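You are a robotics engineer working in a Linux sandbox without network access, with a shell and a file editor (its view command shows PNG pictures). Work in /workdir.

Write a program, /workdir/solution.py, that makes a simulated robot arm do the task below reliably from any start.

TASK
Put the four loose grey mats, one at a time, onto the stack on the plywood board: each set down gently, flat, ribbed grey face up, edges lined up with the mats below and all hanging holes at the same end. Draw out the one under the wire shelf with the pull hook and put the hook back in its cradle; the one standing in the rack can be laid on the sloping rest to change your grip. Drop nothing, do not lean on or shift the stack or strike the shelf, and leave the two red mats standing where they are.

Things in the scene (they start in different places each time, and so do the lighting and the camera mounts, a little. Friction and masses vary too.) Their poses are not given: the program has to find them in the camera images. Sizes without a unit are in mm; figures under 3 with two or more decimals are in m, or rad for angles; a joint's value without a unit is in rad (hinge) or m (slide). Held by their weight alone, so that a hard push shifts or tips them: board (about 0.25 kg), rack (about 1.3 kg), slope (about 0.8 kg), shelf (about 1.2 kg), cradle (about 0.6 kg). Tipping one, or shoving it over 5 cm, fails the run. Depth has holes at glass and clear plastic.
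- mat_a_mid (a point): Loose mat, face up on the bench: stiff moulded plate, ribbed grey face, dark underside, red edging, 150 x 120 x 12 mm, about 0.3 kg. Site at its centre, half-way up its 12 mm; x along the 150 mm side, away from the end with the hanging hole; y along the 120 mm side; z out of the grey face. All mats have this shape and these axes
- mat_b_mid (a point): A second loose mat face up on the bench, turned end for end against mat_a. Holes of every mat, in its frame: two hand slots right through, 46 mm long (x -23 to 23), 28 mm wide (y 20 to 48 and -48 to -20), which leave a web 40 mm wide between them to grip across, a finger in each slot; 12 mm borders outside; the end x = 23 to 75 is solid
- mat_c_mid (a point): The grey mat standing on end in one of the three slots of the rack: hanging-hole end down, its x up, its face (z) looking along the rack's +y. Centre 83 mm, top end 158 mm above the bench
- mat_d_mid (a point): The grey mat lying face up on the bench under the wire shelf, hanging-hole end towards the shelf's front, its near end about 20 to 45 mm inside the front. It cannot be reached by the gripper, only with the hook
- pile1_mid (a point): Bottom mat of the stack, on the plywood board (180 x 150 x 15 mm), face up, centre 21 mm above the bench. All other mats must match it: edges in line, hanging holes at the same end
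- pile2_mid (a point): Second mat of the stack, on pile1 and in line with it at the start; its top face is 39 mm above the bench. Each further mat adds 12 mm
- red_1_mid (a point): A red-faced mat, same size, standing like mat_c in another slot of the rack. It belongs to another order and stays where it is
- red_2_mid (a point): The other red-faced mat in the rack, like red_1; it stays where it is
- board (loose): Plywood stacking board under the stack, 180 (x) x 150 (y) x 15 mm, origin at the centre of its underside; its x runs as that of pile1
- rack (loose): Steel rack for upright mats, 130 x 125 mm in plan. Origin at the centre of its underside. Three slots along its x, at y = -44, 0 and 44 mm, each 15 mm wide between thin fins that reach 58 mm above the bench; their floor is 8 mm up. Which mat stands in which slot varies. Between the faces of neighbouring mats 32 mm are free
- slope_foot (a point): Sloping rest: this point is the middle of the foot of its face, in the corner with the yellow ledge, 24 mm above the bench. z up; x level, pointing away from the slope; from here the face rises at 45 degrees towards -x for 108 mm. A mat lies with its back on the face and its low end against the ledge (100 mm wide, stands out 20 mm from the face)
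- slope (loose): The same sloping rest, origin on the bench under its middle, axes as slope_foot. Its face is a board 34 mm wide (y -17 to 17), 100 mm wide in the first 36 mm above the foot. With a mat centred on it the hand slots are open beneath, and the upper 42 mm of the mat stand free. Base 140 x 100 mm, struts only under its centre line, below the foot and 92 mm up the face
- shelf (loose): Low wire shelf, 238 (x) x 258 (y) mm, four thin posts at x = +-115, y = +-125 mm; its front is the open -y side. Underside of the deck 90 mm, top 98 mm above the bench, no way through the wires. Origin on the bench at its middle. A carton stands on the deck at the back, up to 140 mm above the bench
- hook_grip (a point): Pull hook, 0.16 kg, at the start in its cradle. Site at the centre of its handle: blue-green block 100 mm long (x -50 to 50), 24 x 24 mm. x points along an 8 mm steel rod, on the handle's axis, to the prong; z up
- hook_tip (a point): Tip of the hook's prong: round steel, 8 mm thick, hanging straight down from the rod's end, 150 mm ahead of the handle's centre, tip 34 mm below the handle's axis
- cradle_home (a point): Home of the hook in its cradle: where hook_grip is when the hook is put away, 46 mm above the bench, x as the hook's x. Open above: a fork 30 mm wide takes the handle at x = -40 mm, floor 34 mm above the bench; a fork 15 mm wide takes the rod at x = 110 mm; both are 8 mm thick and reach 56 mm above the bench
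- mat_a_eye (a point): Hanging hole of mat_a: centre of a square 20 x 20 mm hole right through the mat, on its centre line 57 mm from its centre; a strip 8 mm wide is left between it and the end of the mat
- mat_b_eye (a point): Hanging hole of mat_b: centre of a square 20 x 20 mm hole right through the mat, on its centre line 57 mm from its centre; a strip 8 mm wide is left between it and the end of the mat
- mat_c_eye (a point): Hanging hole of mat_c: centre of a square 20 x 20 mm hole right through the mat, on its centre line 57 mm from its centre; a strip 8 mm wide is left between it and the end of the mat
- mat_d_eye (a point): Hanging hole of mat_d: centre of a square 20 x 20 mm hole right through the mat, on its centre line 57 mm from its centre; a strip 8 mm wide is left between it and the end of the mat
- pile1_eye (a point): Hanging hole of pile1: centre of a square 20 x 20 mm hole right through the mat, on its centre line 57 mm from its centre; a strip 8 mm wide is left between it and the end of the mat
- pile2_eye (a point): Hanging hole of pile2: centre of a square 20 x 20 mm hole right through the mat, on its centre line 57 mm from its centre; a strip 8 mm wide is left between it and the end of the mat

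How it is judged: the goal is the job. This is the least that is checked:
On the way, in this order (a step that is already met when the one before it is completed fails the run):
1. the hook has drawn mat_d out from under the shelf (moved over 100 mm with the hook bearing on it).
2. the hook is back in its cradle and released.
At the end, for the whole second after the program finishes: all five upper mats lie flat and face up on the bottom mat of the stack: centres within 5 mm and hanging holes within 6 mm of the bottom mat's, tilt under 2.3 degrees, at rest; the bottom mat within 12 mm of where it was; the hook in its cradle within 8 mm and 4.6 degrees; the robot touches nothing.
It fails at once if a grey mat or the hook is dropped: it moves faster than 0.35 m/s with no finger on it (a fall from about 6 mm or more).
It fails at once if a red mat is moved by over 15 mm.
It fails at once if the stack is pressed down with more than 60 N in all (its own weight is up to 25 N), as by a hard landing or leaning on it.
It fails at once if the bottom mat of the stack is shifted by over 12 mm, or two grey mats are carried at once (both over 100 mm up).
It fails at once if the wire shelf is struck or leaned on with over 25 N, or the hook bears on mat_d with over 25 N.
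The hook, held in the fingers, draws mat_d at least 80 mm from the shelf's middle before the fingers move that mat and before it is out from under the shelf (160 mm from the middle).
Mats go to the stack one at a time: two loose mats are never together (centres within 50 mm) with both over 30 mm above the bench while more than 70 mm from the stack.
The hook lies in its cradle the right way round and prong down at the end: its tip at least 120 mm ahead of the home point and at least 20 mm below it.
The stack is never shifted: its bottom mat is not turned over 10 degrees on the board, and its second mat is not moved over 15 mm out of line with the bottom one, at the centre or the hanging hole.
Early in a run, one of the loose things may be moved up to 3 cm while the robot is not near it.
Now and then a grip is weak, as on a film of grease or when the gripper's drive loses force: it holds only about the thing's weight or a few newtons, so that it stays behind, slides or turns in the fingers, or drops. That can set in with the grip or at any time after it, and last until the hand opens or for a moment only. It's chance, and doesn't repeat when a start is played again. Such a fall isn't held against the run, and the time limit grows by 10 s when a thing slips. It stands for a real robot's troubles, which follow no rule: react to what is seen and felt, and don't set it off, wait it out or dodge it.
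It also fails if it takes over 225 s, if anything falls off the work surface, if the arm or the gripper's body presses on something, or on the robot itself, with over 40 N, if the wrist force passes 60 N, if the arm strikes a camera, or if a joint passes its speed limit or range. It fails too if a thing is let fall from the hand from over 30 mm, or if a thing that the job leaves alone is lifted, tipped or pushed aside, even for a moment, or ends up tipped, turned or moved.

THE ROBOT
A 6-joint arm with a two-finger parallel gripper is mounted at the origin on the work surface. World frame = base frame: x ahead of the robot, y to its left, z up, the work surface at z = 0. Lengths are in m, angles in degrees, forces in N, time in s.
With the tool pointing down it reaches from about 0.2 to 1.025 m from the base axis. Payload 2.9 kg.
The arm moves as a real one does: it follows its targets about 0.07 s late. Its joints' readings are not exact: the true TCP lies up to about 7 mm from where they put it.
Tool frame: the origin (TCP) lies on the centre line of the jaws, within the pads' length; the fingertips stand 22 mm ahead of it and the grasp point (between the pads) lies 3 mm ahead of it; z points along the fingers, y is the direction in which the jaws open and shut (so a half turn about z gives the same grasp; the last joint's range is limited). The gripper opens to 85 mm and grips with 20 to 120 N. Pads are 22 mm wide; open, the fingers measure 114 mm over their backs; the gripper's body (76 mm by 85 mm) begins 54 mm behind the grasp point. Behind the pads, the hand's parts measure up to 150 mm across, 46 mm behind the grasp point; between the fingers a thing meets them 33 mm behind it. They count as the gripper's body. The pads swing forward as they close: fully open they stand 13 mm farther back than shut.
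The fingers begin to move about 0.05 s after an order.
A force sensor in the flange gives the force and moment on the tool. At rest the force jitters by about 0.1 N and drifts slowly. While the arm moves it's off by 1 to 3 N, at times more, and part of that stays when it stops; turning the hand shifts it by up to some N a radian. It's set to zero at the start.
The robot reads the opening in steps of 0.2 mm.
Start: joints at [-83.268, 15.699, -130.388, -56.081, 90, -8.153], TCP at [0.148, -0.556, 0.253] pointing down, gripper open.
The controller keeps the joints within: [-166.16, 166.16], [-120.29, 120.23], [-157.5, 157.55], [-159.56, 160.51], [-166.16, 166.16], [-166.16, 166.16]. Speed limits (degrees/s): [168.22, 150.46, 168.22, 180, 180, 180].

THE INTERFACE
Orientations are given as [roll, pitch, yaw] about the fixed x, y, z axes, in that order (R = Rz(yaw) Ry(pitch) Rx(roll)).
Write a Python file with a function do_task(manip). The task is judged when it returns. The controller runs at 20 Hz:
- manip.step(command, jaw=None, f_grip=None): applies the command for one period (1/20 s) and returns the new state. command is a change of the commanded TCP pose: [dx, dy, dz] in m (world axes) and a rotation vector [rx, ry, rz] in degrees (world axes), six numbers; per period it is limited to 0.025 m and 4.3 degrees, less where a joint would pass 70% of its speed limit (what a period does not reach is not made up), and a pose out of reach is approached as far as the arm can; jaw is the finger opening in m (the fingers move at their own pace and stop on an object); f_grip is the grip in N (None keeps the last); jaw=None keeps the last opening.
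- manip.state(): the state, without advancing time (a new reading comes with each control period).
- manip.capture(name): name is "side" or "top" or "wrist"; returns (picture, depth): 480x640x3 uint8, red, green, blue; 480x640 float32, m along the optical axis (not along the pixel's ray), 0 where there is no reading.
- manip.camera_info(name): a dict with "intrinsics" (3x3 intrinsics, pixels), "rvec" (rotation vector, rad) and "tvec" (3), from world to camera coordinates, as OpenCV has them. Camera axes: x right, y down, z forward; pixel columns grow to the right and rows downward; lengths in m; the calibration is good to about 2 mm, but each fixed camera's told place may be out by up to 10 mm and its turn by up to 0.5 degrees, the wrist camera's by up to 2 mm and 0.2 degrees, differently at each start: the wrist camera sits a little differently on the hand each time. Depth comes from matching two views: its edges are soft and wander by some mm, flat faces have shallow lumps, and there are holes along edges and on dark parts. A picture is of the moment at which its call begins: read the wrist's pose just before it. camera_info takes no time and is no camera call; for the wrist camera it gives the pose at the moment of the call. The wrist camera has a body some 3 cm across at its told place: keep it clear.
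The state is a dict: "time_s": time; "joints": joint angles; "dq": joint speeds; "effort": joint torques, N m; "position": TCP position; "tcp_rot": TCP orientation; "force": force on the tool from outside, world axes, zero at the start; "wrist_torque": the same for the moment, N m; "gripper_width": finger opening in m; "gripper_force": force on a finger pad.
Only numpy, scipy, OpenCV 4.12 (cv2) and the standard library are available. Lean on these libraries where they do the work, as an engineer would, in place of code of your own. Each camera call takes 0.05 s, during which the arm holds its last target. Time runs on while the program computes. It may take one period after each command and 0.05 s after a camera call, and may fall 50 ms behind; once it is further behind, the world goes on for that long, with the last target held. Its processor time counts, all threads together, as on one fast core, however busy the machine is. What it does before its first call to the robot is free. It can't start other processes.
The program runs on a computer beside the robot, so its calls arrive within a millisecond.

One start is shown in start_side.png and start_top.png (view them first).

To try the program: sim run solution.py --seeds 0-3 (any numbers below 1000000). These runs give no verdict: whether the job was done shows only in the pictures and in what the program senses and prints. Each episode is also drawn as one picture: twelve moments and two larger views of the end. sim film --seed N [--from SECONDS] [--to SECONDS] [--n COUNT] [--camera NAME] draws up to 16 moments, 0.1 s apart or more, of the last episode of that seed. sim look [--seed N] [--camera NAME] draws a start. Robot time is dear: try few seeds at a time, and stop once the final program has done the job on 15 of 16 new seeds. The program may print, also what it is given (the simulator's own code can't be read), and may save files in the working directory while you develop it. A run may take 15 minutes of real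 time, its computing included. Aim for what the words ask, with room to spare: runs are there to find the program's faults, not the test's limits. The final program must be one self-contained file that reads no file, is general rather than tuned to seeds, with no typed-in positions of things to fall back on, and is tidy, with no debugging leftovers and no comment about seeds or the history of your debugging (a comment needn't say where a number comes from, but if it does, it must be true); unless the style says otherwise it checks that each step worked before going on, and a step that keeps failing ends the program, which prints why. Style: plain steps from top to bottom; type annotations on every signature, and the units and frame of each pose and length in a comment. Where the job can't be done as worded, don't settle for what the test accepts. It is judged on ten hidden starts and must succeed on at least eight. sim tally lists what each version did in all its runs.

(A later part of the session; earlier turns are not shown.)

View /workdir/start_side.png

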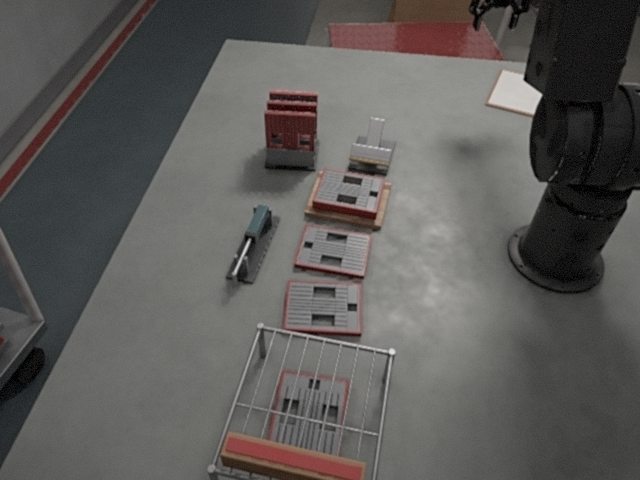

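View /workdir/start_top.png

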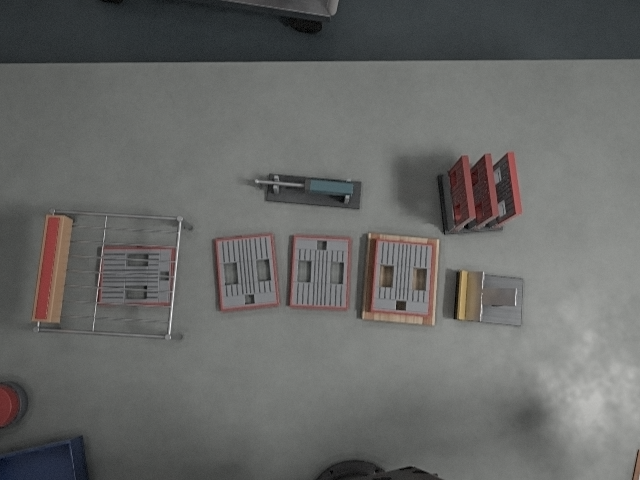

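```bash
cd /workdir; cat > solution.py <<'E'
"""Stack four grey mats: two from the bench, one from under the shelf, one from the rack.

Lengths are in m, angles in degrees, forces in N and times in s. A pose is a 4x4
matrix, in the world (base) frame unless its comment names another. The frames:
  tool:  origin at the TCP, z along the fingers, y across the jaws, camera on the +x side
  mat:   origin at the centre of the grey face, x away from the hanging hole, z out of the face
  hook:  origin at the centre of the handle, x towards the prong, z up
  slope: origin at the middle of the foot of the face, x away from the slope, z up
  shelf: origin on the bench under the middle of the front bar, x into the shelf, z up

The top camera finds things roughly; the wrist camera measures each one just before
it is handled, again while it is held, and once more after it has been put down.
"""
from collections.abc import Callable, Iterable, Iterator
from dataclasses import dataclass
from typing import Any

import cv2
import numpy as np
from scipy.optimize import least_squares
from scipy.spatial.transform import Rotation

Array = np.ndarray
Pose = np.ndarray

# The arm (m), fitted to its joint and TCP readings.
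SHOULDER_HEIGHT, UPPER_ARM, FOREARM = 0.3215, 0.458, 0.3667
SIDE_OFFSET, WRIST_LINK, HAND_LENGTH = 0.0815, 0.2407, 0.2049
MIN_FOLD = 0.195            # m, shoulder to wrist with the elbow just inside its limit
PERIOD = 0.05               # s
FAST, CAREFUL, SLOW, CREEP = 0.35, 0.10, 0.025, 0.003   # m/s
BUMP_FORCE, TOUCH_FORCE = 12.0, 2.0                     # N

# The hand (m, tool frame).
FULLY_OPEN = 0.085
FINGERTIP = 0.020           # z of the fingertips when they hold something
KNUCKLE = -0.045            # z of the back of the open fingers' knuckles, at |y| = 0.056

# The mats (m, mat frame).
HALF_LENGTH, HALF_WIDTH, THICKNESS = 0.075, 0.060, 0.012
EDGING, WEB, EYE_X = 0.004, 0.040, -0.057
SLOT_OPENING, PINCH_OPENING = 0.054, 0.027   # jaw openings for the hand slots and the rack
SLOT_DEPTH, PINCH_DEPTH = 0.0095, 0.032      # how far the fingertips reach in either grip

# The hook (m, hook frame).
HANDLE, ROD_RADIUS, PRONG_X, PRONG_LENGTH = 0.024, 0.004, 0.150, 0.034
HOOK_OPENING = 0.046

# Heights above the bench (m).
STACK_TOP, RACK_TOP, DECK_TOP, SLOPE_FOOT, SLOPE_TOP = 0.039, 0.158, 0.098, 0.024, 0.101

ATTEMPTS = 4
UP = np.array([0.0, 0.0, 1.0])


class GiveUp(Exception):
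    """The job cannot go on."""


class Retry(Exception):
    """A step went wrong in a way that a fresh look and a fresh grip may cure."""


# ---------------------------------------------------------------- geometry

def make_pose(position: Iterable[float], rotation: Array = np.eye(3)) -> Pose:
    pose = np.eye(4)
    pose[:3, :3], pose[:3, 3] = rotation, position
    return pose


def shift(x: float = 0.0, y: float = 0.0, z: float = 0.0) -> Pose:
    return make_pose((x, y, z))


def turn(axis: str, degrees: float) -> Pose:
    return make_pose((0, 0, 0), Rotation.from_euler(axis, degrees, degrees=True).as_matrix())


def inv(pose: Pose) -> Pose:
    return np.linalg.inv(pose)


def transform(pose: Pose, points: Array) -> Array:
    return points @ pose[:3, :3].T + pose[:3, 3]


def raised(pose: Pose, height: float) -> Pose:
    """The pose moved straight up by `height` (m)."""
    return shift(z=height) @ pose


def at_height(pose: Pose, z: float) -> Pose:
    """The pose moved straight up or down to world `z` (m)."""
    return raised(pose, z - pose[2, 3])


def heading(direction: Array) -> float:
    """Angle of a direction about the vertical (degrees)."""
    return float(np.degrees(np.arctan2(direction[1], direction[0])))


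def level(position: Iterable[float], yaw: float) -> Pose:
    return make_pose(position) @ turn("z", yaw)


def swing(start: Array, end: Array) -> Rotation:
    """The smallest rotation that takes one direction to another."""
    return Rotation.align_vectors([end], [start])[0]


def difference(a: Pose, b: Pose) -> tuple[float, float]:
    """Distance (m) and angle (degrees) between two poses."""
    step = inv(a) @ b
    return (float(np.linalg.norm(step[:3, 3])),
            float(np.degrees(Rotation.from_matrix(step[:3, :3]).magnitude())))


def is_near(a: Pose, b: Pose, distance: float, angle: float) -> bool:
    apart, turned = difference(a, b)
    return apart < distance and turned < angle


def plan_distance(a: Pose, b: Pose) -> float:
    """Distance (m) between two poses as seen from above."""
    return float(np.linalg.norm(a[:2, 3] - b[:2, 3]))


# ---------------------------------------------------------------- the arm

def wrist_of(tool: Pose) -> tuple[float, Array, float, float]:
    """For a tool pose: joint 1 (rad), the wrist link's direction (world), and how far
    joint 4 lies out from and above the shoulder (m)."""
    hub = tool[:3, 3] - HAND_LENGTH * tool[:3, 2]
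    base = np.arctan2(hub[1], hub[0]) - np.arcsin(SIDE_OFFSET / np.hypot(hub[0], hub[1]))
    link = np.cross(tool[:3, 2], (-np.sin(base), np.cos(base), 0.0))
    link /= np.linalg.norm(link)
    wrist = hub - WRIST_LINK * link
    return base, link, wrist[0] * np.cos(base) + wrist[1] * np.sin(base), wrist[2] - SHOULDER_HEIGHT


def joints_for(tool: Pose) -> Array:
    """Joints 1 to 4 and 6 (degrees) for a tool pose."""
    base, link, out, up = wrist_of(tool)
    span = min(np.hypot(out, up), UPPER_ARM + FOREARM)
    elbow = -np.arccos(np.clip((span**2 - UPPER_ARM**2 - FOREARM**2) / (2 * UPPER_ARM * FOREARM), -1, 1))
    shoulder = np.arctan2(out, up) + np.arctan2(FOREARM * np.sin(elbow), UPPER_ARM + FOREARM * np.cos(elbow))
    wrist = np.arccos(link[2]) - shoulder + elbow
    spin = np.arctan2(np.cross(link, tool[:3, 0]) @ tool[:3, 2], link @ tool[:3, 0])
    return np.degrees([base, shoulder, elbow, wrist, spin])


def spin_of(tool: Pose) -> float:
    """How far the last joint is from the middle of its range (degrees)."""
    return abs(joints_for(tool)[-1])


def reachable(tool: Pose) -> bool:
    _, shoulder, elbow, wrist, spin = joints_for(tool)
    return shoulder < 118 and -156.5 < elbow < -15 and wrist > -158.5 and abs(spin) < 145


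def easier(tool: Pose) -> Pose:
    """Of a tool pose and its half turn, the one that suits the last joint better."""
    return min(tool, tool @ turn("z", 180), key=spin_of)


def unfolded(tool: Pose) -> Pose:
    """The tool pose, moved away from the base if the elbow cannot fold that far."""
    base, _, out, up = wrist_of(tool)
    lack = max(np.sqrt(max(MIN_FOLD**2 - up**2, 0.0)) - out, 0.0)
    return shift(lack * np.cos(base), lack * np.sin(base)) @ tool


def path_between(start: Pose, goal: Pose) -> Callable[[float], Pose]:
    """A straight tool path over 0..1 that turns the way the last joint's range allows."""
    def coordinates(tool: Pose) -> Array:
        lean = swing(-UP, tool[:3, 2])
        base = np.degrees(wrist_of(tool)[0])
        yaw = base + (heading(lean.inv().apply(tool[:3, 0])) - base + 180) % 360 - 180
        return np.r_[tool[:3, 3], lean.as_rotvec(), yaw]

    first, last = coordinates(start), coordinates(goal)

    def along(share: float) -> Pose:
        now = first + share * (last - first)
        lean = Rotation.from_rotvec(now[3:6]).as_matrix()
        return unfolded(make_pose(now[:3], lean) @ turn("z", now[6]) @ turn("x", 180))

    return along


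@dataclass
class View:
    """One picture with its depth."""
    rgb: Array          # rows x columns x 3, float
    points: Array       # rows x columns x 3, world (m), NaN where there is no reading
    intrinsics: Array
    camera: Pose
    tool: Pose          # at the moment of the picture

    def redness(self) -> Array:
        """Near 0 for grey and for wood, near 0.3 for the mats' edging."""
        return (self.rgb @ np.float32([1, -2, 1])) / (self.rgb @ np.float32([1, 1, 1]) + 15)

    def teal(self) -> Array:
        """Mask of what has the colour of the hook's handle."""
        red, green, blue = np.moveaxis(self.rgb, -1, 0)
        return (green > 1.18 * red + 2) & (blue > 1.18 * red + 2) & (blue < 1.3 * green)

    def cloud(self, stride: int = 2) -> Array:
        points = self.points[::stride, ::stride].reshape(-1, 3)
        return points[np.isfinite(points[:, 0])]

    def sample(self, image: Array, frame: Pose, spots: Array) -> Array:
        """Values of `image` in the directions of `spots` (rows x columns x 3, m, in `frame`)."""
        rays = transform(inv(self.camera) @ frame, spots) @ self.intrinsics.T
        pixels = (rays[..., :2] / rays[..., 2:]).astype(np.float32)
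        return cv2.remap(image.astype(np.float32), pixels, None, cv2.INTER_LINEAR,
                         borderValue=(np.nan,) * 3)

    def heights(self, frame: Pose, spots: Array) -> Array:
        """z (m, in `frame`) of what is seen in the directions of `spots`."""
        return (self.sample(self.points, frame, spots) - frame[:3, 3]) @ frame[:3, 2]


class Robot:
    """Smooth moves, guarded moves, the gripper and the cameras."""

    def __init__(self, manip: Any) -> None:
        self.manip = manip
        self.state = manip.state()
        self.target = self.tool             # the commanded tool pose
        self.held_width = 0.0               # m, opening on the held thing; 0 with an empty hand
        self.camera_error = np.zeros(3)     # m, tool frame, of the wrist camera's told place

    @property
    def tool(self) -> Pose:
        rotation = Rotation.from_euler("xyz", self.state["tcp_rot"], degrees=True)
        return make_pose(self.state["position"], rotation.as_matrix())

    def say(self, text: str) -> None:
        print(f"{self.state['time_s']:6.1f} s  {text}")

    def step(self, target: Pose, jaw: float | None = None, force: float | None = None) -> None:
        rotation = Rotation.from_matrix(target[:3, :3] @ self.target[:3, :3].T)
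        command = np.r_[target[:3, 3] - self.target[:3, 3], rotation.as_rotvec(degrees=True)]
        self.state = self.manip.step(command, jaw=jaw, f_grip=force)
        self.target = target
        if self.state["gripper_width"] < self.held_width - 0.005:
            self.held_width = 0.0
            raise Retry("it slipped out of the fingers")

    def wait(self, seconds: float) -> None:
        for _ in range(round(seconds / PERIOD)):
            self.step(self.target)

    def settle(self) -> None:
        """Wait until the arm has come to rest on its target."""
        for _ in range(16):
            before = self.tool
            self.step(self.target)
            if is_near(self.tool, before, 0.0001, 0.03) and is_near(self.tool, self.target, 0.0008, 0.2):
                return
        if not is_near(self.tool, self.target, 0.005, 1.5):
            self.target = self.tool
            raise Retry("the arm did not get to its target")

    def move(self, goal: Pose, speed: float = FAST, guarded: bool = False) -> None:
        """Move the tool to `goal` at up to `speed` (m/s). A guarded move backs off if it meets
        something; it must not turn the hand much, as that shifts the force reading."""
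        along = path_between(self.target, goal)
        distance, angle = difference(self.target, goal)
        joints = np.array([joints_for(along(share)) for share in np.linspace(0, 1, 9)])
        joint_travel = 8 * np.abs(np.diff(joints, axis=0)).max()
        cruise = max(distance / speed, max(angle, joint_travel) / 75)
        duration = max(np.pi / 2 * cruise, 2.3 * np.sqrt(distance), 0.2)
        shares = (1 - np.cos(np.linspace(0, np.pi, int(duration / PERIOD) + 2)[1:])) / 2
        free = np.array(self.state["force"])
        for share in shares:
            self.step(along(share))
            if guarded and np.linalg.norm(self.state["force"] - free) > BUMP_FORCE:
                self.step(shift(*(0.002 * (along(0)[:3, 3] - goal[:3, 3]) / distance)) @ self.tool)
                self.wait(0.2)
                raise Retry("the hand met something on its way")

    def touch(self, direction: Array, distance: float) -> bool:
        """Creep along `direction` (world) for up to `distance` (m); stop at the first contact."""
        readings = []
        for _ in range(4):
            self.step(self.target)
            readings.append(self.state["force"])
        free = np.mean(readings, axis=0)
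        for _ in range(round(distance / (CREEP * PERIOD))):
            self.step(shift(*(direction * CREEP * PERIOD)) @ self.target)
            if (free - self.state["force"]) @ direction > TOUCH_FORCE:
                self.step(shift(*(-direction * 0.0004)) @ self.target)
                return True
        return False

    def wait_for_fingers(self) -> None:
        self.wait(0.15)
        for _ in range(30):
            before = self.state["gripper_width"]
            self.step(self.target)
            if abs(self.state["gripper_width"] - before) < 0.0003:
                return

    def set_jaw(self, opening: float) -> None:
        """Start the fingers towards `opening` (m), letting go of whatever they hold."""
        self.held_width = 0.0
        self.step(self.target, jaw=opening)

    def release(self, opening: float) -> None:
        self.set_jaw(opening)
        self.wait_for_fingers()

    def grip(self, width: float, force: float) -> None:
        """Close with `force` (N) on something that should be `width` (m) wide."""
        self.step(self.target, jaw=0.0, force=force)
        self.wait_for_fingers()
        self.wait(0.1)
        if abs(self.state["gripper_width"] - width) > 0.004:
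            raise Retry(f"the fingers stopped at {1000 * self.state['gripper_width']:.0f} mm")
        self.held_width = width

    def look(self, name: str = "wrist") -> View:
        self.state = self.manip.state()
        tool, info = self.tool, self.manip.camera_info(name)
        rgb, depth = self.manip.capture(name)
        camera = inv(make_pose(np.ravel(info["tvec"]), Rotation.from_rotvec(np.ravel(info["rvec"])).as_matrix()))
        if name == "wrist":
            camera[:3, 3] -= tool[:3, :3] @ self.camera_error
        intrinsics = np.asarray(info["intrinsics"], float)
        rows, columns = np.indices(depth.shape, np.float32)
        rays = np.dstack([columns, rows, np.ones_like(rows)]) @ np.float32(np.linalg.inv(intrinsics).T)
        points = transform(np.float32(camera), rays * np.where(depth > 0, depth, np.nan)[..., None])
        return View(rgb.astype(np.float32), points, intrinsics, camera, tool)

    def look_from(self, tool: Pose) -> View:
        self.move(tool)
        self.wait(0.3)
        return self.look()

    def calibrate_camera(self) -> None:
        """Find the error of the wrist camera's told place from how it sees the open fingers."""
        view = self.look()
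        x, y, z = transform(inv(view.tool), view.cloud(1)).T
        pads = (abs(x) < 0.007) & (abs(z + 0.011) < 0.011) & (abs(abs(y) - FULLY_OPEN / 2) < 0.005)
        across = (np.median(y[pads & (y < 0)]) + np.median(y[pads & (y > 0)])) / 2
        knuckles = (abs(x) < 0.005) & (abs(abs(y - across) - 0.056) < 0.003) & (abs(z - KNUCKLE) < 0.006)
        self.camera_error = np.array([0.0, across, np.median(z[knuckles]) - KNUCKLE])
        if not np.linalg.norm(self.camera_error) < 0.005:
            raise GiveUp("the wrist camera does not see the fingers where they should be")


# ---------------------------------------------------------------- seeing: common tools

def fit_plane(points: Array) -> tuple[Array, Array]:
    """A point on the best plane and its upward normal."""
    centre = points.mean(axis=0)
    normal = np.linalg.eigh(np.cov(points.T))[1][:, 0]
    return centre, normal * np.sign(normal[2])


def planes(points: Array, tolerance: float, count: int) -> Iterator[tuple[Array, Array]]:
    """Up to `count` planes in `points` by RANSAC, largest first; `tolerance` in m."""
    random = np.random.default_rng(0)
    points = points[::len(points) // 4000 + 1].astype(float)
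    for _ in range(count):
        if len(points) < 100:
            return
        a, b, c = points[random.integers(len(points), size=(3, 200))]
        normals = np.cross(b - a, c - a)
        normals /= np.linalg.norm(normals, axis=1, keepdims=True) + 1e-12
        inliers = abs(points @ normals.T - np.sum(a * normals, axis=1)) < tolerance
        on_plane = inliers[:, np.argmax(inliers.sum(axis=0) * normals.any(axis=1))]
        for _ in range(2):
            centre, normal = fit_plane(points[on_plane])
            on_plane = abs((points - centre) @ normal) < 1.5 * tolerance
        yield centre, normal
        points = points[~on_plane]


def onto_plane(pose: Pose, centre: Array, normal: Array) -> Pose:
    """The nearest pose whose xy plane is the given plane."""
    position = pose[:3, 3] - ((pose[:3, 3] - centre) @ normal) * normal
    return make_pose(position, swing(pose[:3, 2], normal).as_matrix() @ pose[:3, :3])


def bench_height(view: View, pose: Pose) -> float:
    """World z (m) of the bench under `pose`, as the arm's readings have it."""
    points = view.cloud(4)
    for centre, normal in planes(points[abs(points[:, 2]) < 0.012], 0.0015, 1):
        return float(centre[2] - (pose[:2, 3] - centre[:2]) @ normal[:2] / normal[2])
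    raise Retry("the bench is not in view")


def grid(half_x: float, half_y: float, cell: float) -> Array:
    """Points (m) of a centred grid in the xy plane; x runs down the rows, y along the columns."""
    rows, columns = round(half_x / cell), round(half_y / cell)
    x, y = np.mgrid[-rows:rows + 1, -columns:columns + 1] * cell
    return np.dstack([x, y, np.zeros_like(x)])


def match_outline(red: Array, cell: float, yaws: Array) -> tuple[Array, Array]:
    """For each cell of a map of red (0..1), the share of a mat's edging that is found
    around it at the best of `yaws`, and that yaw."""
    spots = grid(0.098, 0.098, cell)
    scores = []
    for yaw in yaws:
        x, y, _ = np.moveaxis(abs(transform(turn("z", -yaw), spots)), -1, 0)
        inset = np.minimum(HALF_LENGTH - x, HALF_WIDTH - y)
        edging, face = (inset > 0) & (inset < EDGING), (inset > 0.009) & (inset < 0.02)
        kernel = np.float32(edging / edging.sum() - face / face.sum())
        scores.append(cv2.filter2D(np.float32(red), -1, kernel, borderType=cv2.BORDER_CONSTANT))
    return np.max(scores, axis=0), yaws[np.argmax(scores, axis=0)]


def peak(scores: Array) -> tuple[int, int]:
    return np.unravel_index(np.argmax(scores), scores.shape)


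# ---------------------------------------------------------------- seeing: mats

def hole_end_behind(view: View, mat: Pose) -> Pose:
    """The mat's pose or its half turn, whichever has the hanging hole at -x."""
    def evidence(pose: Pose) -> float:
        heights = view.heights(pose, grid(0.007, 0.007, 0.001) + (EYE_X, 0, 0))
        return float(np.sum(heights < -0.004) - np.sum(abs(heights) < 0.002))

    return max(mat, mat @ turn("z", 180), key=evidence)


def fit_edging(view: View, mat: Pose) -> Pose | None:
    """Refine a mat's pose in its plane on the line where the grey face meets the red edging."""
    half = np.array([HALF_LENGTH - EDGING, HALF_WIDTH - EDGING, 0.0])
    spots, normals = [], []     # mat frame
    for across, along in ((0, 1), (1, 0)):
        for normal in (np.eye(3)[across], -np.eye(3)[across]):
            for share in np.linspace(-0.9, 0.9, 40):
                spots.append(half * (normal + share * np.eye(3)[along]))
                normals.append(normal)
    spots, normals = np.array(spots), np.array(normals)
    offsets = np.linspace(-0.004, 0.004, 33)
    chroma = cv2.GaussianBlur(view.rgb @ np.float32([1, -2, 1]), (0, 0), 0.8)
    for _ in range(3):
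        profiles = view.sample(chroma, mat, spots[:, None] + offsets[:, None] * normals[:, None])
        rise = np.nan_to_num(np.gradient(profiles, axis=1))
        weights = np.maximum(rise - 0.5 * rise.max(axis=1, keepdims=True), 0) + 1e-9
        found = weights @ offsets / weights.sum(axis=1)
        on_face = abs(view.heights(mat, (spots - 0.002 * normals)[None])[0]) < 0.004
        good = on_face & (np.maximum(rise, 0).sum(axis=1) > 25)
        if min(np.sum(good & (normals[:, axis] != 0)) for axis in (0, 1)) < 12:
            return None
        design = np.c_[normals[good, :2], np.cross(spots[good], normals[good])[:, 2]]
        x, y, angle = least_squares(lambda p: 1000 * (design @ p - found[good]), np.zeros(3),
                                    loss="soft_l1", f_scale=0.3).x
        mat = mat @ level((x, y, 0), np.degrees(angle))
    return mat


def find_mat(view: View, guess: Pose, radius: float, spread: float = 90.0) -> Pose | None:
    """The lying or leaning mat within `radius` (m) and `spread` (degrees of yaw) of `guess`."""
    cloud, red, cell = view.cloud(), view.redness() > 0.12, 0.002
    local = transform(inv(guess), cloud)
    nearby = (np.hypot(local[:, 0], local[:, 1]) < HALF_WIDTH + radius) & (abs(local[:, 2]) < 0.015 + radius)
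    spots = grid(0.1 + radius, 0.1 + radius, cell)
    best, mat = 0.25, None
    for centre, normal in planes(cloud[nearby], 0.0015, 4):
        if normal @ guess[:3, 2] < 0.5:
            continue
        frame = onto_plane(guess, centre, normal)
        in_plane = np.nan_to_num(view.sample(red, frame, spots)) * ~(abs(view.heights(frame, spots)) > 0.005)
        scores, yaws = match_outline(in_plane, cell, np.arange(-spread, spread + 1, 3.0))
        index = peak(scores * (np.linalg.norm(spots, axis=2) < radius))
        if scores[index] > best:
            best, mat = scores[index], frame @ level(spots[index], yaws[index])
        if best > 0.7:
            break
    if mat is None:
        return None
    for tolerance in (0.003, 0.002):
        face = np.all(abs(transform(inv(mat), cloud)) < (HALF_LENGTH - 0.004, HALF_WIDTH - 0.004, tolerance), axis=1)
        if face.sum() < 200:
            return None
        mat = onto_plane(mat, *fit_plane(cloud[face].astype(float)))
    mat = fit_edging(view, mat)
    return None if mat is None else hole_end_behind(view, mat)


def is_face_up(view: View, mat: Pose) -> bool:
    """The grey face is brighter in green than the edging; the dark underside is not."""
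    green = view.rgb[..., 1]
    face = view.sample(green, mat, grid(0.015, 0.045, 0.002) + (0.048, 0, 0))
    edging = [view.sample(green, mat, grid(0.06, 0, 0.002) + (0, side * (HALF_WIDTH - EDGING / 2), 0))
              for side in (-1, 1)]
    return bool(np.nanmedian(face) > np.nanmedian(edging))


def find_standing_grey_mat(view: View, rack: Pose) -> Pose | None:
    """The grey mat in the rack, if the mats' faces are towards the camera. `rack` is the rough
    middle of their top ends, with x along the slots."""
    points = view.points[view.redness() > 0.12]
    points = points[(np.linalg.norm(points[:, :2] - rack[:2, 3], axis=1) < 0.13)
                    & (abs(points[:, 2] - RACK_TOP) < 0.012)]
    if len(points) < 500:
        return None
    top = np.median(points[points[:, 2] > np.percentile(points[:, 2], 90) - 0.003, 2])
    points = points[abs(points[:, 2] - top) < 0.002]
    tops = strips_pose(points)
    if (view.camera[:3, 3] - tops[:3, 3]) @ tops[:3, 1] < 0:
        tops = tops @ turn("z", 180)
    local = transform(inv(tops), points)
    red_faces, others = 0, []
    for slot in (-0.044, 0.0, 0.044):
        strip = local[abs(local[:, 1] - slot) < 0.02]
        if len(strip) < 100:
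            return None
        x, y = np.percentile(strip[:, :2], (2, 98), axis=0).mean(axis=0)
        mat = tops @ shift(x, y + THICKNESS / 2, -HALF_LENGTH) @ turn("x", -90) @ turn("z", -90)
        if np.nanmedian(view.sample(view.redness(), mat, grid(0.012, 0.04, 0.002) + (0.052, 0, 0))) > 0.12:
            red_faces += 1
        else:
            others.append(mat)
    return others[0] if red_faces == 2 else None


def strips_pose(points: Array) -> Pose:
    """Level pose in the middle of `points` (world, m) that form parallel strips, x along them."""
    yaw = sharpest_yaw(points, np.arange(-90, 90, 2.0), 0.004)
    frame = level(np.median(points, axis=0), sharpest_yaw(points, yaw + np.arange(-2, 2, 0.1), 0.002))
    x, y = np.percentile(transform(inv(frame), points)[:, :2], (2, 98), axis=0).mean(axis=0)
    return frame @ shift(x, y)


def sharpest_yaw(points: Array, yaws: Array, cell: float) -> float:
    """The yaw along which `points` (world, m) line up best, judged in bins of `cell` (m)."""
    def sharpness(yaw: float) -> float:
        across = points @ turn("z", yaw)[:3, 1]
        counts = np.bincount(((across - across.min()) * 4 / cell).astype(int))
        return float(np.sum(np.convolve(counts, np.hanning(9)) ** 2))

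    return float(max(yaws, key=sharpness))


def find_pinched_mat(view: View, held: Pose) -> Pose | None:
    """Pose (tool frame) of a mat held by its top end, from that end's edge and corner."""
    x, y, z = transform(inv(view.tool), view.points[view.redness() > 0.12]).T
    seen = (abs(y) < 0.004) & (x > 0.015) & (x < 0.09) & (abs(z) < 0.04)
    edge = seen & (x < 0.045)
    if edge.sum() < 100:
        return None
    dx, dz, x0, z0 = cv2.fitLine(np.float32(np.c_[x, z][edge] * 1000), cv2.DIST_HUBER, 0, 0.01, 0.01).ravel()
    line = shift(x0 / 1000, 0, z0 / 1000) @ turn("y", -np.degrees(np.arctan(dz / dx)))
    local = transform(inv(line), np.c_[x, y, z][seen])
    corner = np.percentile(local[abs(local[:, 2]) < 0.002, 0], 99)
    return line @ shift(corner - HALF_WIDTH, held[1, 2] * THICKNESS / 2, HALF_LENGTH) @ square(held)


def square(pose: Pose) -> Pose:
    """The nearest rotation made of quarter turns, for a pose that is close to one."""
    return make_pose((0, 0, 0), np.round(pose[:3, :3]))


# ---------------------------------------------------------------- seeing: slope, shelf, hook

def find_slope(view: View, guess: Pose) -> Pose | None:
    bench = bench_height(view, guess)
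    cloud = view.cloud(1)
    nearby = np.all(abs(transform(inv(guess), cloud) - (-0.04, 0, 0.05)) < (0.08, 0.09, 0.045), axis=1)
    for centre, normal in planes(cloud[nearby], 0.0015, 4):
        if normal @ (guess @ turn("y", 45))[:3, 2] > 0.93:
            slope = level(centre, heading(normal))
            drop = centre[2] - bench - SLOPE_FOOT
            slope = slope @ shift(drop, 0, -drop)
            x, y, z = transform(inv(slope @ turn("y", 45)), cloud[nearby]).T
            board = (abs(z) < 0.002) & (abs(x + 0.07) < 0.025) & (abs(y) < 0.04)
            if board.sum() > 200:
                return slope @ shift(y=np.percentile(y[board], (3, 97)).mean())
    return None


def find_shelf(view: View, mat: Pose) -> Pose | None:
    """The shelf over `mat`, from its wires and front bar."""
    cloud = view.cloud(1)
    bench = mat[2, 3] - THICKNESS
    deck = cloud[(abs(cloud[:, 2] - bench - DECK_TOP + 0.002) < 0.006)
                 & (np.linalg.norm(cloud[:, :2] - mat[:2, 3], axis=1) < 0.22)]
    if len(deck) < 500:
        return None
    yaw = sharpest_yaw(deck, heading(mat[:3, 0]) + np.arange(-25, 25, 0.5), 0.002)
    frame = level((*mat[:2, 3], bench), yaw)
    x, y, _ = transform(inv(frame), deck).T
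    counts, edges = np.histogram(x, np.arange(-0.17, -0.05, 0.004))
    front = edges[np.argmax(counts)] + 0.002
    return frame @ shift(front, np.percentile(y[abs(x - front) < 0.004], (2, 98)).mean())


def hook_distance(points: Array) -> Array:
    """Signed distance (m) from `points` (hook frame) to the hook's surface."""
    outside = abs(points) - (0.05, HANDLE / 2, HANDLE / 2)
    handle = np.linalg.norm(np.maximum(outside, 0), axis=1) + np.minimum(outside.max(axis=1), 0)
    rod = points - np.clip(points, (0.05, 0, 0), (PRONG_X, 0, 0))
    prong = points - np.clip(points, (PRONG_X, 0, ROD_RADIUS - PRONG_LENGTH), (PRONG_X, 0, 0))
    steel = np.minimum(np.linalg.norm(rod, axis=1), np.linalg.norm(prong, axis=1)) - ROD_RADIUS
    return np.minimum(handle, steel)


def fit_hook(points: Array, guesses: list[Pose]) -> Pose | None:
    """Fit the hook to `points` (m) from the best of `guesses`, all in the same frame."""
    def on_rod(hook: Pose, margin: float) -> Array:
        local = transform(inv(hook), points)
        return local[(local[:, 0] > 0.06) & (local[:, 0] < PRONG_X + 0.02)
                     & (np.hypot(local[:, 1], local[:, 2]) < ROD_RADIUS + margin)]

    def moved(change: Array) -> Pose:
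        return make_pose(change[:3], Rotation.from_rotvec(change[3:]).as_matrix())

    hook = max(guesses, key=lambda guess: len(on_rod(guess, 0.004)))
    for margin in (0.006, 0.003, 0.002):
        rod = on_rod(hook, margin)
        if len(rod) < 150:
            return None
        hook = hook @ shift(np.percentile(rod[:, 0], 99) - PRONG_X - ROD_RADIUS / 2)
        local = transform(inv(hook), points)
        local = local[abs(hook_distance(local)) < margin]
        local = local[::len(local) // 1500 + 1]
        change = least_squares(lambda p: 1000 * hook_distance(transform(moved(np.r_[0, p]), local)),
                               np.zeros(5), loss="soft_l1", f_scale=0.5, x_scale=0.01, max_nfev=15).x
        hook = hook @ inv(moved(np.r_[0, change]))
    return hook


def handle_guesses(points: Array) -> list[Pose]:
    """Both ways round, the upright hook whose handle has `points` (world, m) on its top."""
    centre = np.median(points, axis=0)
    axis = np.linalg.eigh(np.cov(points.T))[1][:, -1]
    return [level(centre, heading(ahead)) @ turn("y", -np.degrees(np.arcsin(ahead[2]))) @ shift(0.005, 0, -HANDLE / 2)
            for ahead in (axis, -axis)]


def find_lying_hook(view: View, guess: Pose) -> Pose | None:
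    handle = view.points[cv2.erode(np.uint8(view.teal()), np.ones((3, 3))) > 0]
    handle = handle[(np.linalg.norm(handle - guess[:3, 3], axis=1) < 0.15) & (handle[:, 2] > 0.012)]
    if len(handle) < 200:
        return None
    cloud = view.cloud(1)
    cloud = cloud[np.linalg.norm(cloud - np.median(handle, axis=0), axis=1) < 0.19]
    guesses = [hook @ turn("y", pitch) @ turn("z", yaw)
               for hook in handle_guesses(handle) for pitch in (-3, 0, 3) for yaw in (-3, 0, 3)]
    return fit_hook(cloud[cloud[:, 2] > bench_height(view, guess) + 0.004], guesses)


def find_held_hook(view: View, held: Pose) -> Pose | None:
    """Pose (tool frame) of the hook in the fingers, which may have turned since `held`."""
    local = transform(inv(view.tool), view.cloud(1))
    local = local[(abs(local[:, 1]) < 0.010) & (local[:, 2] > -0.035)]
    local = local[transform(view.tool, local)[:, 2] > 0.022]
    return fit_hook(local, [turn("y", pitch) @ held for pitch in range(-30, 31, 2)])


# ---------------------------------------------------------------- seeing: the whole bench

BENCH_MAP = shift(0.55, 0.0)            # centre of the top camera's maps
MAP_CELL = 0.003                        # m
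MAP_SPOTS = grid(0.39, 0.78, MAP_CELL)  # m, in BENCH_MAP


@dataclass
class Scene:
    """Rough poses from the top camera."""
    stack: Pose             # its top mat
    bench_mats: list[Pose]
    shelf_mat: Pose
    hook: Pose
    slope: Pose
    rack: Pose              # middle of the standing mats' top ends, x along the slots
    fixtures: Array         # map of the bench: True where something other than a loose mat stands


def look_from_top(robot: Robot) -> View:
    """A top view, turned and lifted so that the bench is at z = 0."""
    view = robot.look("top")
    cloud = view.cloud(4)
    for centre, normal in planes(cloud[abs(cloud[:, 2]) < 0.04], 0.004, 1):
        eye = make_pose(view.camera[:3, 3])
        fix = eye @ make_pose((0, 0, 0), swing(normal, UP).as_matrix()) @ inv(eye)
        fix = raised(fix, -transform(fix, centre)[2])
        return View(view.rgb, transform(np.float32(fix), view.points), view.intrinsics, fix @ view.camera, view.tool)
    raise GiveUp("the top camera does not see the bench")


def height_map(view: View) -> Array:
    """Height above the bench (m) at each of MAP_SPOTS; 0 where nothing is seen."""
    points = transform(inv(BENCH_MAP), view.cloud(1))
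    cells = np.round((points - MAP_SPOTS[0, 0])[:, :2] / MAP_CELL).astype(int)
    inside = np.all((cells >= 0) & (cells < MAP_SPOTS.shape[:2]), axis=1)
    heights = np.zeros(MAP_SPOTS.shape[:2], np.float32)
    np.maximum.at(heights, tuple(cells[inside].T), np.float32(points[inside, 2]))
    return heights


def mats_from_top(view: View, height: float) -> list[Pose]:
    """Flat mats whose face is about `height` (m) above the bench."""
    frame = raised(BENCH_MAP, height)
    red = np.clip(np.nan_to_num(view.sample(view.redness(), frame, MAP_SPOTS)) / 0.2, 0, 1)
    scores, yaws = match_outline(red, MAP_CELL, np.arange(-90, 90, 3.0))
    mats = []
    while scores.max() > 0.35:
        index = peak(scores)
        mat = frame @ level(MAP_SPOTS[index], yaws[index])
        scores[np.linalg.norm(MAP_SPOTS - MAP_SPOTS[index], axis=2) < 0.1] = 0
        face = np.nanpercentile(view.heights(mat, grid(0.07, 0.055, MAP_CELL)), 40)
        if abs(face) < 0.008:
            mats.append(hole_end_behind(view, raised(mat, face)))
    return mats


def slope_from_top(heights: Array) -> Pose:
    spots, errors = grid(0.12, 0.12, MAP_CELL), []
    yaws = np.arange(-180, 180, 10.0)
    padded = np.pad(np.minimum(heights, 0.2), len(spots) // 2)
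    for yaw in yaws:
        x, y, _ = np.moveaxis(transform(turn("z", -yaw), spots), -1, 0)
        solid = (x > -0.076) & (x < 0.016) & (abs(y) < np.where(x > -0.026, 0.05, 0.017))
        model = np.where(solid, SLOPE_FOOT + abs(x), 0.004)
        window = (x > -0.08) & (x < 0.022) & (abs(y) < 0.06)
        errors.append(cv2.matchTemplate(padded, np.float32(model), cv2.TM_SQDIFF, mask=np.float32(window)))
    index = peak(-np.min(errors, axis=0))
    yaw = yaws[np.argmin([error[index] for error in errors])]
    return raised(BENCH_MAP, SLOPE_FOOT) @ level(MAP_SPOTS[index], yaw)


def densest(points: Array, radius: float, name: str) -> Array:
    """Those of `points` (m) within `radius` (m) of the place where they lie thickest."""
    if len(points) < 50:
        raise GiveUp(f"the top camera does not see the {name}")
    near = np.linalg.norm(points[::len(points) // 200 + 1, None] - points, axis=2) < radius
    centre = points[near[np.argmax(near.sum(axis=1))]].mean(axis=0)
    return points[np.linalg.norm(points - centre, axis=1) < radius]


def survey(view: View) -> Scene:
    heights, z = height_map(view), view.points[..., 2]
    stacks, mats = mats_from_top(view, STACK_TOP), mats_from_top(view, THICKNESS)
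    if len(stacks) != 1 or len(mats) != 3:
        raise GiveUp(f"the top camera sees {len(stacks)} stacks and {len(mats)} lying mats, not 1 and 3")

    def footprint(mat: Pose, margin: float) -> Array:
        local = abs(transform(inv(mat) @ BENCH_MAP, MAP_SPOTS))
        return (local[..., 0] < HALF_LENGTH + margin) & (local[..., 1] < HALF_WIDTH + margin)

    mats.sort(key=lambda mat: np.sum(heights[footprint(mat, 0.0)] > 0.05))
    fixtures = cv2.medianBlur(heights, 3) > 0.011
    for mat in mats[:2]:
        fixtures &= ~footprint(mat, 0.009)

    cloud = view.cloud(1)
    cloud = cloud[abs(cloud[:, 2] - 0.045) < 0.02]
    handle = densest(view.points[view.teal() & (abs(z - 0.055) < 0.015)], 0.07, "hook")
    hook = max(handle_guesses(handle),
               key=lambda guess: np.sum(hook_distance(transform(inv(guess), cloud)) < 0.01))
    tops = densest(view.points[(view.redness() > 0.12) & (abs(z - RACK_TOP) < 0.008)], 0.1, "rack")
    return Scene(stacks[0], mats[:2], mats[2], hook, slope_from_top(heights), strips_pose(tops), fixtures)


def free_spot(scene: Scene, mat: Pose) -> Array:
    """A place on the bench (world x, y in m) near `mat` with room to turn a mat round."""
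    spots = transform(BENCH_MAP, MAP_SPOTS)[..., :2]
    taken = scene.fixtures.copy()
    for other in scene.bench_mats:
        taken |= np.linalg.norm(spots - other[:2, 3], axis=2) < np.hypot(HALF_LENGTH, HALF_WIDTH)
    room = cv2.distanceTransform(np.uint8(~taken), cv2.DIST_L2, 5) * MAP_CELL
    room *= abs(np.linalg.norm(spots, axis=2) - 0.6) < 0.13
    index = peak(np.minimum(room, 0.17) - 0.1 * np.linalg.norm(spots - mat[:2, 3], axis=2))
    if room[index] < 0.12:
        raise GiveUp("there is no room on the bench to turn a mat round")
    return spots[index]


# ---------------------------------------------------------------- mats onto the stack

# Tool poses in the mat frame for the grip across the web: camera to the solid end, or to the hole.
WEB_GRIPS = [shift(z=FINGERTIP - SLOT_DEPTH) @ turn("z", yaw) @ turn("x", 180) for yaw in (0, 180)]
VIEW_BACK = shift(z=-0.12)      # tool frame: from a grip back to where the whole mat is in view


@dataclass
class Stack:
    top: Pose       # where the topmost mat lies if it is in line with those the stack began with
    grip: Pose      # tool pose in the mat frame with which mats are put on it

    @property
    def next_place(self) -> Pose:
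        return self.top @ shift(z=THICKNESS)


def rise_to(robot: Robot, z: float) -> None:
    """Move straight up to world `z` (m), if the tool is lower."""
    if robot.target[2, 3] < z - 0.001:
        robot.move(at_height(robot.target, z))


def look_at_mat(robot: Robot, guess: Pose, grip: Pose) -> tuple[Pose, View]:
    """Measure the mat near `guess` from above `grip` (mat frame), or else from further back."""
    robot.set_jaw(FULLY_OPEN)
    tool = guess @ grip @ VIEW_BACK
    if spin_of(tool) > 145:
        tool = easier(tool)
    for back, radius in ((0.0, 0.06), (0.08, 0.11)):
        view = robot.look_from(tool @ shift(z=-back))
        mat = find_mat(view, guess, radius)
        if mat is not None:
            return mat, view
    raise GiveUp("a mat is not to be seen where it should be")


def measure_stack(robot: Robot, guess: Pose) -> Stack:
    top, _ = look_at_mat(robot, guess, min(WEB_GRIPS, key=lambda grip: spin_of(guess @ grip)))
    grip = min(WEB_GRIPS, key=lambda grip: spin_of(top @ grip))
    top, _ = look_at_mat(robot, top, grip)
    return Stack(top, grip)


def mat_in_hand(robot: Robot, held: Pose) -> Pose:
    """Measure the held mat's pose (tool frame), last known as `held`."""
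    view = robot.look()
    mat = find_mat(view, view.tool @ held, 0.025, spread=6)
    if mat is None:
        raise Retry("the mat is not seen in the hand")
    return inv(view.tool) @ mat


def pick_mat(robot: Robot, mat: Pose, grip: Pose, carry_z: float) -> Pose:
    """Grip the web and lift the mat's face to world `carry_z` (m). Returns its pose in the tool frame."""
    tool = mat @ grip
    if not reachable(tool):
        raise GiveUp("a mat lies out of reach")
    robot.set_jaw(SLOT_OPENING)
    robot.move(tool @ shift(z=-0.02))
    robot.settle()
    robot.move(tool, SLOW, guarded=True)
    robot.settle()
    robot.grip(WEB, 35.0)
    robot.move(raised(tool, carry_z - mat[2, 3]), 2 * CAREFUL)
    robot.wait(0.15)
    return mat_in_hand(robot, inv(grip))


def put_mat(robot: Robot, place: Pose, held: Pose) -> None:
    """Carry the mat (`held`, tool frame) over `place`, feel it down and let go."""
    over = place @ inv(held)
    robot.move(at_height(over, max(robot.target[2, 3], over[2, 3] + 0.012)), 0.3)
    robot.move(raised(over, 0.012), 2 * CAREFUL)
    for _ in range(ATTEMPTS):
        robot.settle()
        before, held = held, mat_in_hand(robot, held)
        if is_near(before, held, 0.002, 1.5):
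            break
        robot.move(raised(place, 0.012) @ inv(held), CAREFUL)
    robot.move(raised(place, 0.0025) @ inv(held), SLOW, guarded=True)
    robot.settle()
    if not robot.touch(-UP, 0.007):
        raise Retry("the mat met nothing where it should have landed")
    robot.release(SLOT_OPENING)
    robot.move(robot.target @ shift(z=-0.025), CAREFUL)


def stack_mat(robot: Robot, scene: Scene, stack: Stack, mat: Pose) -> None:
    """Bring the mat near `mat` onto the stack, until it is seen to lie in line."""
    for _ in range(2 * ATTEMPTS):
        mat, view = look_at_mat(robot, mat, stack.grip)
        place, grip = stack.next_place, stack.grip
        if is_near(mat, place, 0.002, 1.2):
            apart, turned = difference(mat, place)
            robot.say(f"mat stacked, {1000 * apart:.1f} mm and {turned:.1f} degrees out of line")
            stack.top = place
            return
        if not is_face_up(view, mat):
            raise GiveUp("a mat lies face down")
        if spin_of(mat @ grip) > 140:
            # The last joint cannot make the half turn: turn a quarter, put down, grip anew.
            grip = grip @ turn("z", 180)
            spot = free_spot(scene, mat)
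            place = level((*spot, 0), heading(spot) + 90)
            place = raised(place, bench_height(view, place) + THICKNESS)
        # Clear the stack, and whatever a leaning mat rests on.
        high_end = mat[2, 3] + np.hypot(HALF_LENGTH * mat[2, 0], HALF_WIDTH * mat[2, 1])
        carry_z = max(stack.next_place[2, 3] + 0.022, high_end + 0.015)
        held = inv(grip)
        try:
            held = pick_mat(robot, mat, grip, carry_z)
            put_mat(robot, place, held)
            mat = place
        except Retry as trouble:
            robot.say(f"mat: {trouble}")
            mat = let_go_of_mat(robot, held, mat)
    raise GiveUp("a mat could not be brought into line on the stack")


def let_go_of_mat(robot: Robot, held: Pose, picked_at: Pose) -> Pose:
    """After trouble, free the hand and lift it clear. Returns about where the mat now lies."""
    mat = robot.tool @ held
    try:
        if robot.held_width:
            robot.touch(-UP, 0.1)
    except Retry as trouble:
        robot.say(f"mat: {trouble}")
    robot.release(SLOT_OPENING)
    robot.move(robot.target @ shift(z=-0.03), CAREFUL)
    if plan_distance(mat, picked_at) < 0.02:
        return picked_at
    return level((*mat[:2, 3], 0.04), heading(mat[:3, 0]))


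# ---------------------------------------------------------------- the mat under the shelf

# Tool pose in the hook frame: near its balance point, leaning back so that the hand
# keeps away from the shelf and the camera sees the prong.
HOOK_GRIP = shift(0.022, 0, 0.006) @ turn("x", 180) @ turn("y", 25)
HOOK_LOW, HOOK_HIGH = 0.060, 0.092      # m, the hook's axis above the bench: under the deck, over the cradle


def look_at_hook(robot: Robot, guess: Pose) -> Pose:
    robot.set_jaw(FULLY_OPEN)
    for height in (0.14, 0.2):
        view = robot.look_from(level(guess[:3, 3], heading(guess[:3, 0])) @ shift(0.02, 0, height) @ turn("x", 180))
        hook = find_lying_hook(view, guess)
        if hook is not None:
            return hook
    raise GiveUp("the hook is not to be seen where it should be")


def hook_in_hand(robot: Robot, held: Pose) -> Pose:
    """Measure the held hook's pose (tool frame), last known as `held`."""
    robot.settle()
    held = find_held_hook(robot.look(), held)
    if held is None:
        raise Retry("the hook is not seen in the hand")
    return held


def is_out(mat: Pose, shelf: Pose, margin: float) -> bool:
    """Is all of the mat at least `margin` (m) in front of the shelf's front bar?"""
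    local = inv(shelf) @ mat
    return local[0, 3] + HALF_LENGTH * abs(local[0, 0]) + HALF_WIDTH * abs(local[0, 1]) < -margin


def pick_hook(robot: Robot, hook: Pose, carry_z: float) -> Pose:
    """Grip the handle and lift it, level, to world `carry_z` (m). Returns its pose in the tool frame."""
    tool = hook @ HOOK_GRIP
    robot.set_jaw(HOOK_OPENING)
    robot.move(raised(tool, 0.04))
    robot.settle()
    robot.move(tool, CAREFUL / 2, guarded=True)
    robot.settle()
    robot.grip(HANDLE, 60.0)
    robot.move(level((*hook[:2, 3], carry_z), heading(hook[:3, 0])) @ HOOK_GRIP, CAREFUL)
    return hook_in_hand(robot, inv(HOOK_GRIP))


def pull_mat(robot: Robot, mat: Pose, shelf: Pose, held: Pose) -> Pose:
    """Put the prong in the hanging hole, draw the mat clear of the shelf and unhook it.
    Returns where the mat should now be."""
    eye = transform(inv(shelf) @ mat, np.array([EYE_X, 0, 0]))      # shelf frame
    engaged = PRONG_LENGTH + 0.003

    def tool_for(prong_x: float, height: float) -> Pose:
        """Prong at shelf x, in line with the hole; hook level at `height` above the bench."""
        return shelf @ shift(prong_x - PRONG_X, eye[1], height) @ inv(held)

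    if (inv(shelf) @ robot.target @ held)[2, 3] > HOOK_LOW + 0.01:
        robot.move(tool_for(min(eye[0], -0.04), HOOK_HIGH), 0.25)
        robot.move(tool_for(min(eye[0], -0.04), HOOK_LOW), CAREFUL)
        held = hook_in_hand(robot, held)
    robot.move(tool_for(eye[0], HOOK_LOW - 0.004), CAREFUL, guarded=True)
    held = hook_in_hand(robot, held)
    robot.move(tool_for(eye[0], engaged + 0.013), SLOW)
    robot.settle()
    robot.move(tool_for(eye[0], engaged), SLOW / 2, guarded=True)
    end = EYE_X - HALF_LENGTH - 0.03
    robot.move(tool_for(end - 0.006, engaged), CAREFUL, guarded=True)
    robot.move(tool_for(end, engaged), SLOW)
    robot.move(tool_for(end, HOOK_HIGH + 0.03), CAREFUL, guarded=True)
    return shelf @ shift(end - EYE_X, eye[1], THICKNESS)


def put_hook_back(robot: Robot, home: Pose, held: Pose) -> None:
    robot.move(at_height(home @ inv(held), max(robot.target[2, 3], (raised(home, 0.046) @ inv(held))[2, 3])), 0.25)
    held = hook_in_hand(robot, held)
    robot.move(raised(home, 0.028) @ inv(held), CAREFUL)
    held = hook_in_hand(robot, held)
    robot.move(raised(home, 0.003) @ inv(held), SLOW, guarded=True)
    robot.settle()
    robot.touch(-UP, 0.006)
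    robot.release(HOOK_OPENING)
    robot.move(raised(robot.target, 0.04))


def draw_out_mat(robot: Robot, scene: Scene) -> Pose:
    """Draw the mat from under the shelf and put the hook back. Returns the mat's pose."""
    def look_over_shelf(guess: Pose) -> tuple[Pose, View]:
        rise_to(robot, 0.17)
        robot.set_jaw(FULLY_OPEN)
        view = robot.look_from(at_height(guess @ shift(-0.07) @ turn("x", 180), 0.22))
        seen = find_mat(view, guess, 0.1)
        if seen is None:
            raise GiveUp("the mat under the shelf is not to be seen")
        return seen, view

    # Its hanging hole is towards the open front, where the other things are.
    guess = max(scene.shelf_mat, scene.shelf_mat @ turn("z", 180),
                key=lambda mat: mat[:3, 0] @ (mat[:3, 3] - scene.stack[:3, 3]))
    mat, view = look_over_shelf(guess)
    shelf = find_shelf(view, mat)
    if shelf is None:
        raise GiveUp("the shelf's front is not to be seen")
    hook = home = look_at_hook(robot, scene.hook)

    for _ in range(ATTEMPTS):
        held = inv(HOOK_GRIP)
        try:
            under_deck = (inv(shelf) @ hook @ shift(PRONG_X))[0, 3] > -0.02
            held = pick_hook(robot, hook, shelf[2, 3] + (HOOK_LOW if under_deck else HOOK_HIGH))
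            if not is_out(mat, shelf, 0.012):
                mat = pull_mat(robot, mat, shelf, held)
                held = hook_in_hand(robot, held)
            put_hook_back(robot, home, held)
            hook = home
        except Retry as trouble:
            robot.say(f"hook: {trouble}")
            hook = robot.tool @ held
            robot.release(HOOK_OPENING)
            robot.move(robot.target @ shift(z=-0.08))
        hook = look_at_hook(robot, hook)
        mat, _ = look_over_shelf(mat)
        if is_near(hook, home, 0.005, 3.5) and is_out(mat, shelf, 0.012):
            robot.say("mat drawn out, hook back in its cradle")
            return mat
    raise GiveUp("the mat could not be drawn out and the hook put back")


# ---------------------------------------------------------------- the mat in the rack

# Tool pose in the mat frame for the pinch across the thickness of the solid end.
PINCH = shift(HALF_LENGTH + FINGERTIP - PINCH_DEPTH, 0, -THICKNESS / 2) @ turn("y", -90) @ turn("z", 90)
# Mat pose in the slope frame when it lies on the face against the ledge.
ON_SLOPE = turn("y", 45) @ turn("z", 180) @ shift(HALF_LENGTH, 0, THICKNESS)


def look_at_slope(robot: Robot, guess: Pose) -> Pose:
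    robot.set_jaw(FULLY_OPEN)
    tool = easier(guess @ shift(-0.02, 0, 0.18) @ turn("z", 90) @ turn("x", 180))
    for back in (0.0, 0.06):
        slope = find_slope(robot.look_from(raised(tool, back)), guess)
        if slope is not None:
            return slope
    raise GiveUp("the sloping rest is not to be seen")


def look_into_rack(robot: Robot, rack: Pose, slope: Pose) -> Pose | None:
    """Find the grey mat, trying first the side to which the slope faces."""
    robot.set_jaw(FULLY_OPEN)
    rise_to(robot, RACK_TOP + 0.06)
    tool = easier(raised(rack, 0.15) @ turn("x", 180)) @ shift(-0.04)
    across = rack[:3, 1] * np.sign(rack[:3, 1] @ slope[:3, 0])
    for side in (0.1, -0.1):
        mat = find_standing_grey_mat(robot.look_from(shift(*(side * across)) @ tool), rack)
        if mat is not None:
            return mat
    return None


def pinched_mat(robot: Robot, held: Pose) -> Pose:
    """Measure the pinched mat's pose (tool frame), last known as `held`."""
    robot.settle()
    held = find_pinched_mat(robot.look(), held)
    if held is None:
        raise Retry("the mat is not seen in the hand")
    return held


def lay_on_slope(robot: Robot, mat: Pose, slope: Pose) -> None:
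    """Pinch the standing mat's top end, lift it out of the rack and lay it on the slope."""
    tool = easier(mat @ PINCH)
    held = inv(tool) @ mat
    robot.set_jaw(PINCH_OPENING)
    robot.move(raised(tool, PINCH_DEPTH + 0.015))
    robot.settle()
    robot.move(tool, CAREFUL / 2, guarded=True)
    robot.settle()
    robot.grip(THICKNESS, 60.0)
    robot.move(raised(tool, 0.025), CAREFUL / 2)
    held = pinched_mat(robot, held)
    robot.move(raised(tool, 2 * HALF_LENGTH + 0.02), 0.25)

    place = slope @ ON_SLOPE
    robot.move(at_height(place @ inv(held), robot.target[2, 3]))
    robot.move(place @ shift(0.025, 0, 0.025) @ inv(held))
    held = pinched_mat(robot, held)
    robot.move(place @ shift(0.005, 0, 0.004) @ inv(held), CAREFUL / 2, guarded=True)
    robot.settle()
    robot.touch(-place[:3, 0], 0.011)
    robot.touch(-place[:3, 2], 0.009)
    robot.release(PINCH_OPENING)
    robot.move(robot.target @ shift(z=-PINCH_DEPTH - 0.012), CAREFUL)
    robot.move(raised(robot.target, 0.06))


def take_from_rack(robot: Robot, scene: Scene) -> Pose:
    """Get the grey mat out of the rack and lying face up. Returns about where it lies."""
    rise_to(robot, 0.2)
    slope = look_at_slope(robot, scene.slope)
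    for _ in range(ATTEMPTS):
        mat = look_into_rack(robot, scene.rack, slope)
        if mat is None:
            raise GiveUp("the grey mat is not to be seen in the rack")
        try:
            lay_on_slope(robot, mat, slope)
            return slope @ ON_SLOPE
        except Retry as trouble:
            robot.say(f"rack: {trouble}")
            robot.release(PINCH_OPENING)
            rise_to(robot, RACK_TOP + 0.06)
    raise GiveUp("the grey mat could not be taken from the rack")


# ---------------------------------------------------------------- the job

def stack_all(robot: Robot) -> None:
    robot.calibrate_camera()
    scene = survey(look_from_top(robot))
    robot.move(at_height(easier(scene.stack @ WEB_GRIPS[0]), robot.target[2, 3]))
    stack = measure_stack(robot, scene.stack)

    # The mat that needs no turning goes first, which leaves room to turn the other.
    scene.bench_mats.sort(key=lambda mat: mat[:3, 0] @ stack.top[:3, 0])
    while scene.bench_mats:
        stack_mat(robot, scene, stack, scene.bench_mats.pop())

    stack_mat(robot, scene, stack, draw_out_mat(robot, scene))
    stack_mat(robot, scene, stack, take_from_rack(robot, scene))


def do_task(manip: Any) -> None:
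    robot = Robot(manip)
    try:
        stack_all(robot)
        robot.say("all four mats are on the stack")
    except (GiveUp, Retry) as reason:
        robot.say(f"stopped: {reason}")
E
cat > off.py <<'E'
import pickle,time,numpy as np,cv2
import solution as S
from solution import *
np.set_printoptions(precision=4,suppress=True,linewidth=170)
class M:
    def __init__(s,sh): s.sh=sh
    def state(s): return s.sh[3]
    def camera_info(s,n): return s.sh[2]
    def capture(s,n): return s.sh[0],s.sh[1]
def V(sh,n='wrist',err=None):
    r=Robot(M(sh))
    if err is not None: r.camera_error=err
    return r.look(n)
def P(p):
    if p is None: return 'None'
    return '(%.1f %.1f %.1f | %.2f %.2f %.2f)'%(*(p[:3,3]*1e3),*Rotation.from_matrix(p[:3,:3]).as_euler('xyz',degrees=True))
E
cat > t1.py <<'E'
from off import *
for i in range(16):
    o=pickle.load(open(f'd/s_{i}.pkl','rb'))
    r=Robot(M(o['wrist']));r.calibrate_camera()
    t=time.process_time()
    try: sc=survey(look_from_top(Robot(M(o['top']))))
    except GiveUp as e: print(i,e);continue
    print(i,round(time.process_time()-t,2),r.camera_error*1e3,'stack',P(sc.stack),'mats',*map(P,sc.bench_mats),'d',P(sc.shelf_mat),'\n    hook',P(sc.hook),'slope',P(sc.slope),'rack',P(sc.rack))
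    m=sc.slope@ON_SLOPE
    b=min(sc.bench_mats,key=lambda m:m[0,0]);sc.bench_mats=[]
    print('    regrasp',joints_for(m@WEB_GRIPS[0]).round(),'view',joints_for(m@WEB_GRIPS[0]@VIEW_BACK).round(),'lay',joints_for(easier(m@PINCH)).round(),'park',free_spot(sc,b))
log,sh=pickle.load(open('d/p1.pkl','rb'))
sc=survey(look_from_top(Robot(M(pickle.load(open('d/s_0.pkl','rb'))['top']))))
for k,g in [(5,sc.stack),(6,sc.bench_mats[0]),(6,sc.bench_mats[1]),(7,sc.bench_mats[0]),(7,sc.bench_mats[1]),(8,sc.bench_mats[0]),(8,sc.bench_mats[1]),(11,sc.bench_mats[0]),(11,sc.bench_mats[1]),(9,sc.shelf_mat),(10,sc.shelf_mat)]:
    v=V(sh[k]);t=time.process_time();m=find_mat(v,g,.06);print(k,P(m),round(time.process_time()-t,2),m is not None and is_face_up(v,m))
print('shelf',P(find_shelf(v,m)))
for k in (0,1): print('slope',P(find_slope(V(sh[k]),sc.slope)))
print('rack',P(find_standing_grey_mat(V(sh[2]),sc.rack)))
t=time.process_time();print('hook',P(find_lying_hook(V(sh[4]),sc.hook)),time.process_time()-t)
for s,c in log[::120]: print(s['joints'],joints_for(Robot(M((0,0,0,s))).tool))
E
OMP_NUM_THREADS=1 python3 t1.py
```

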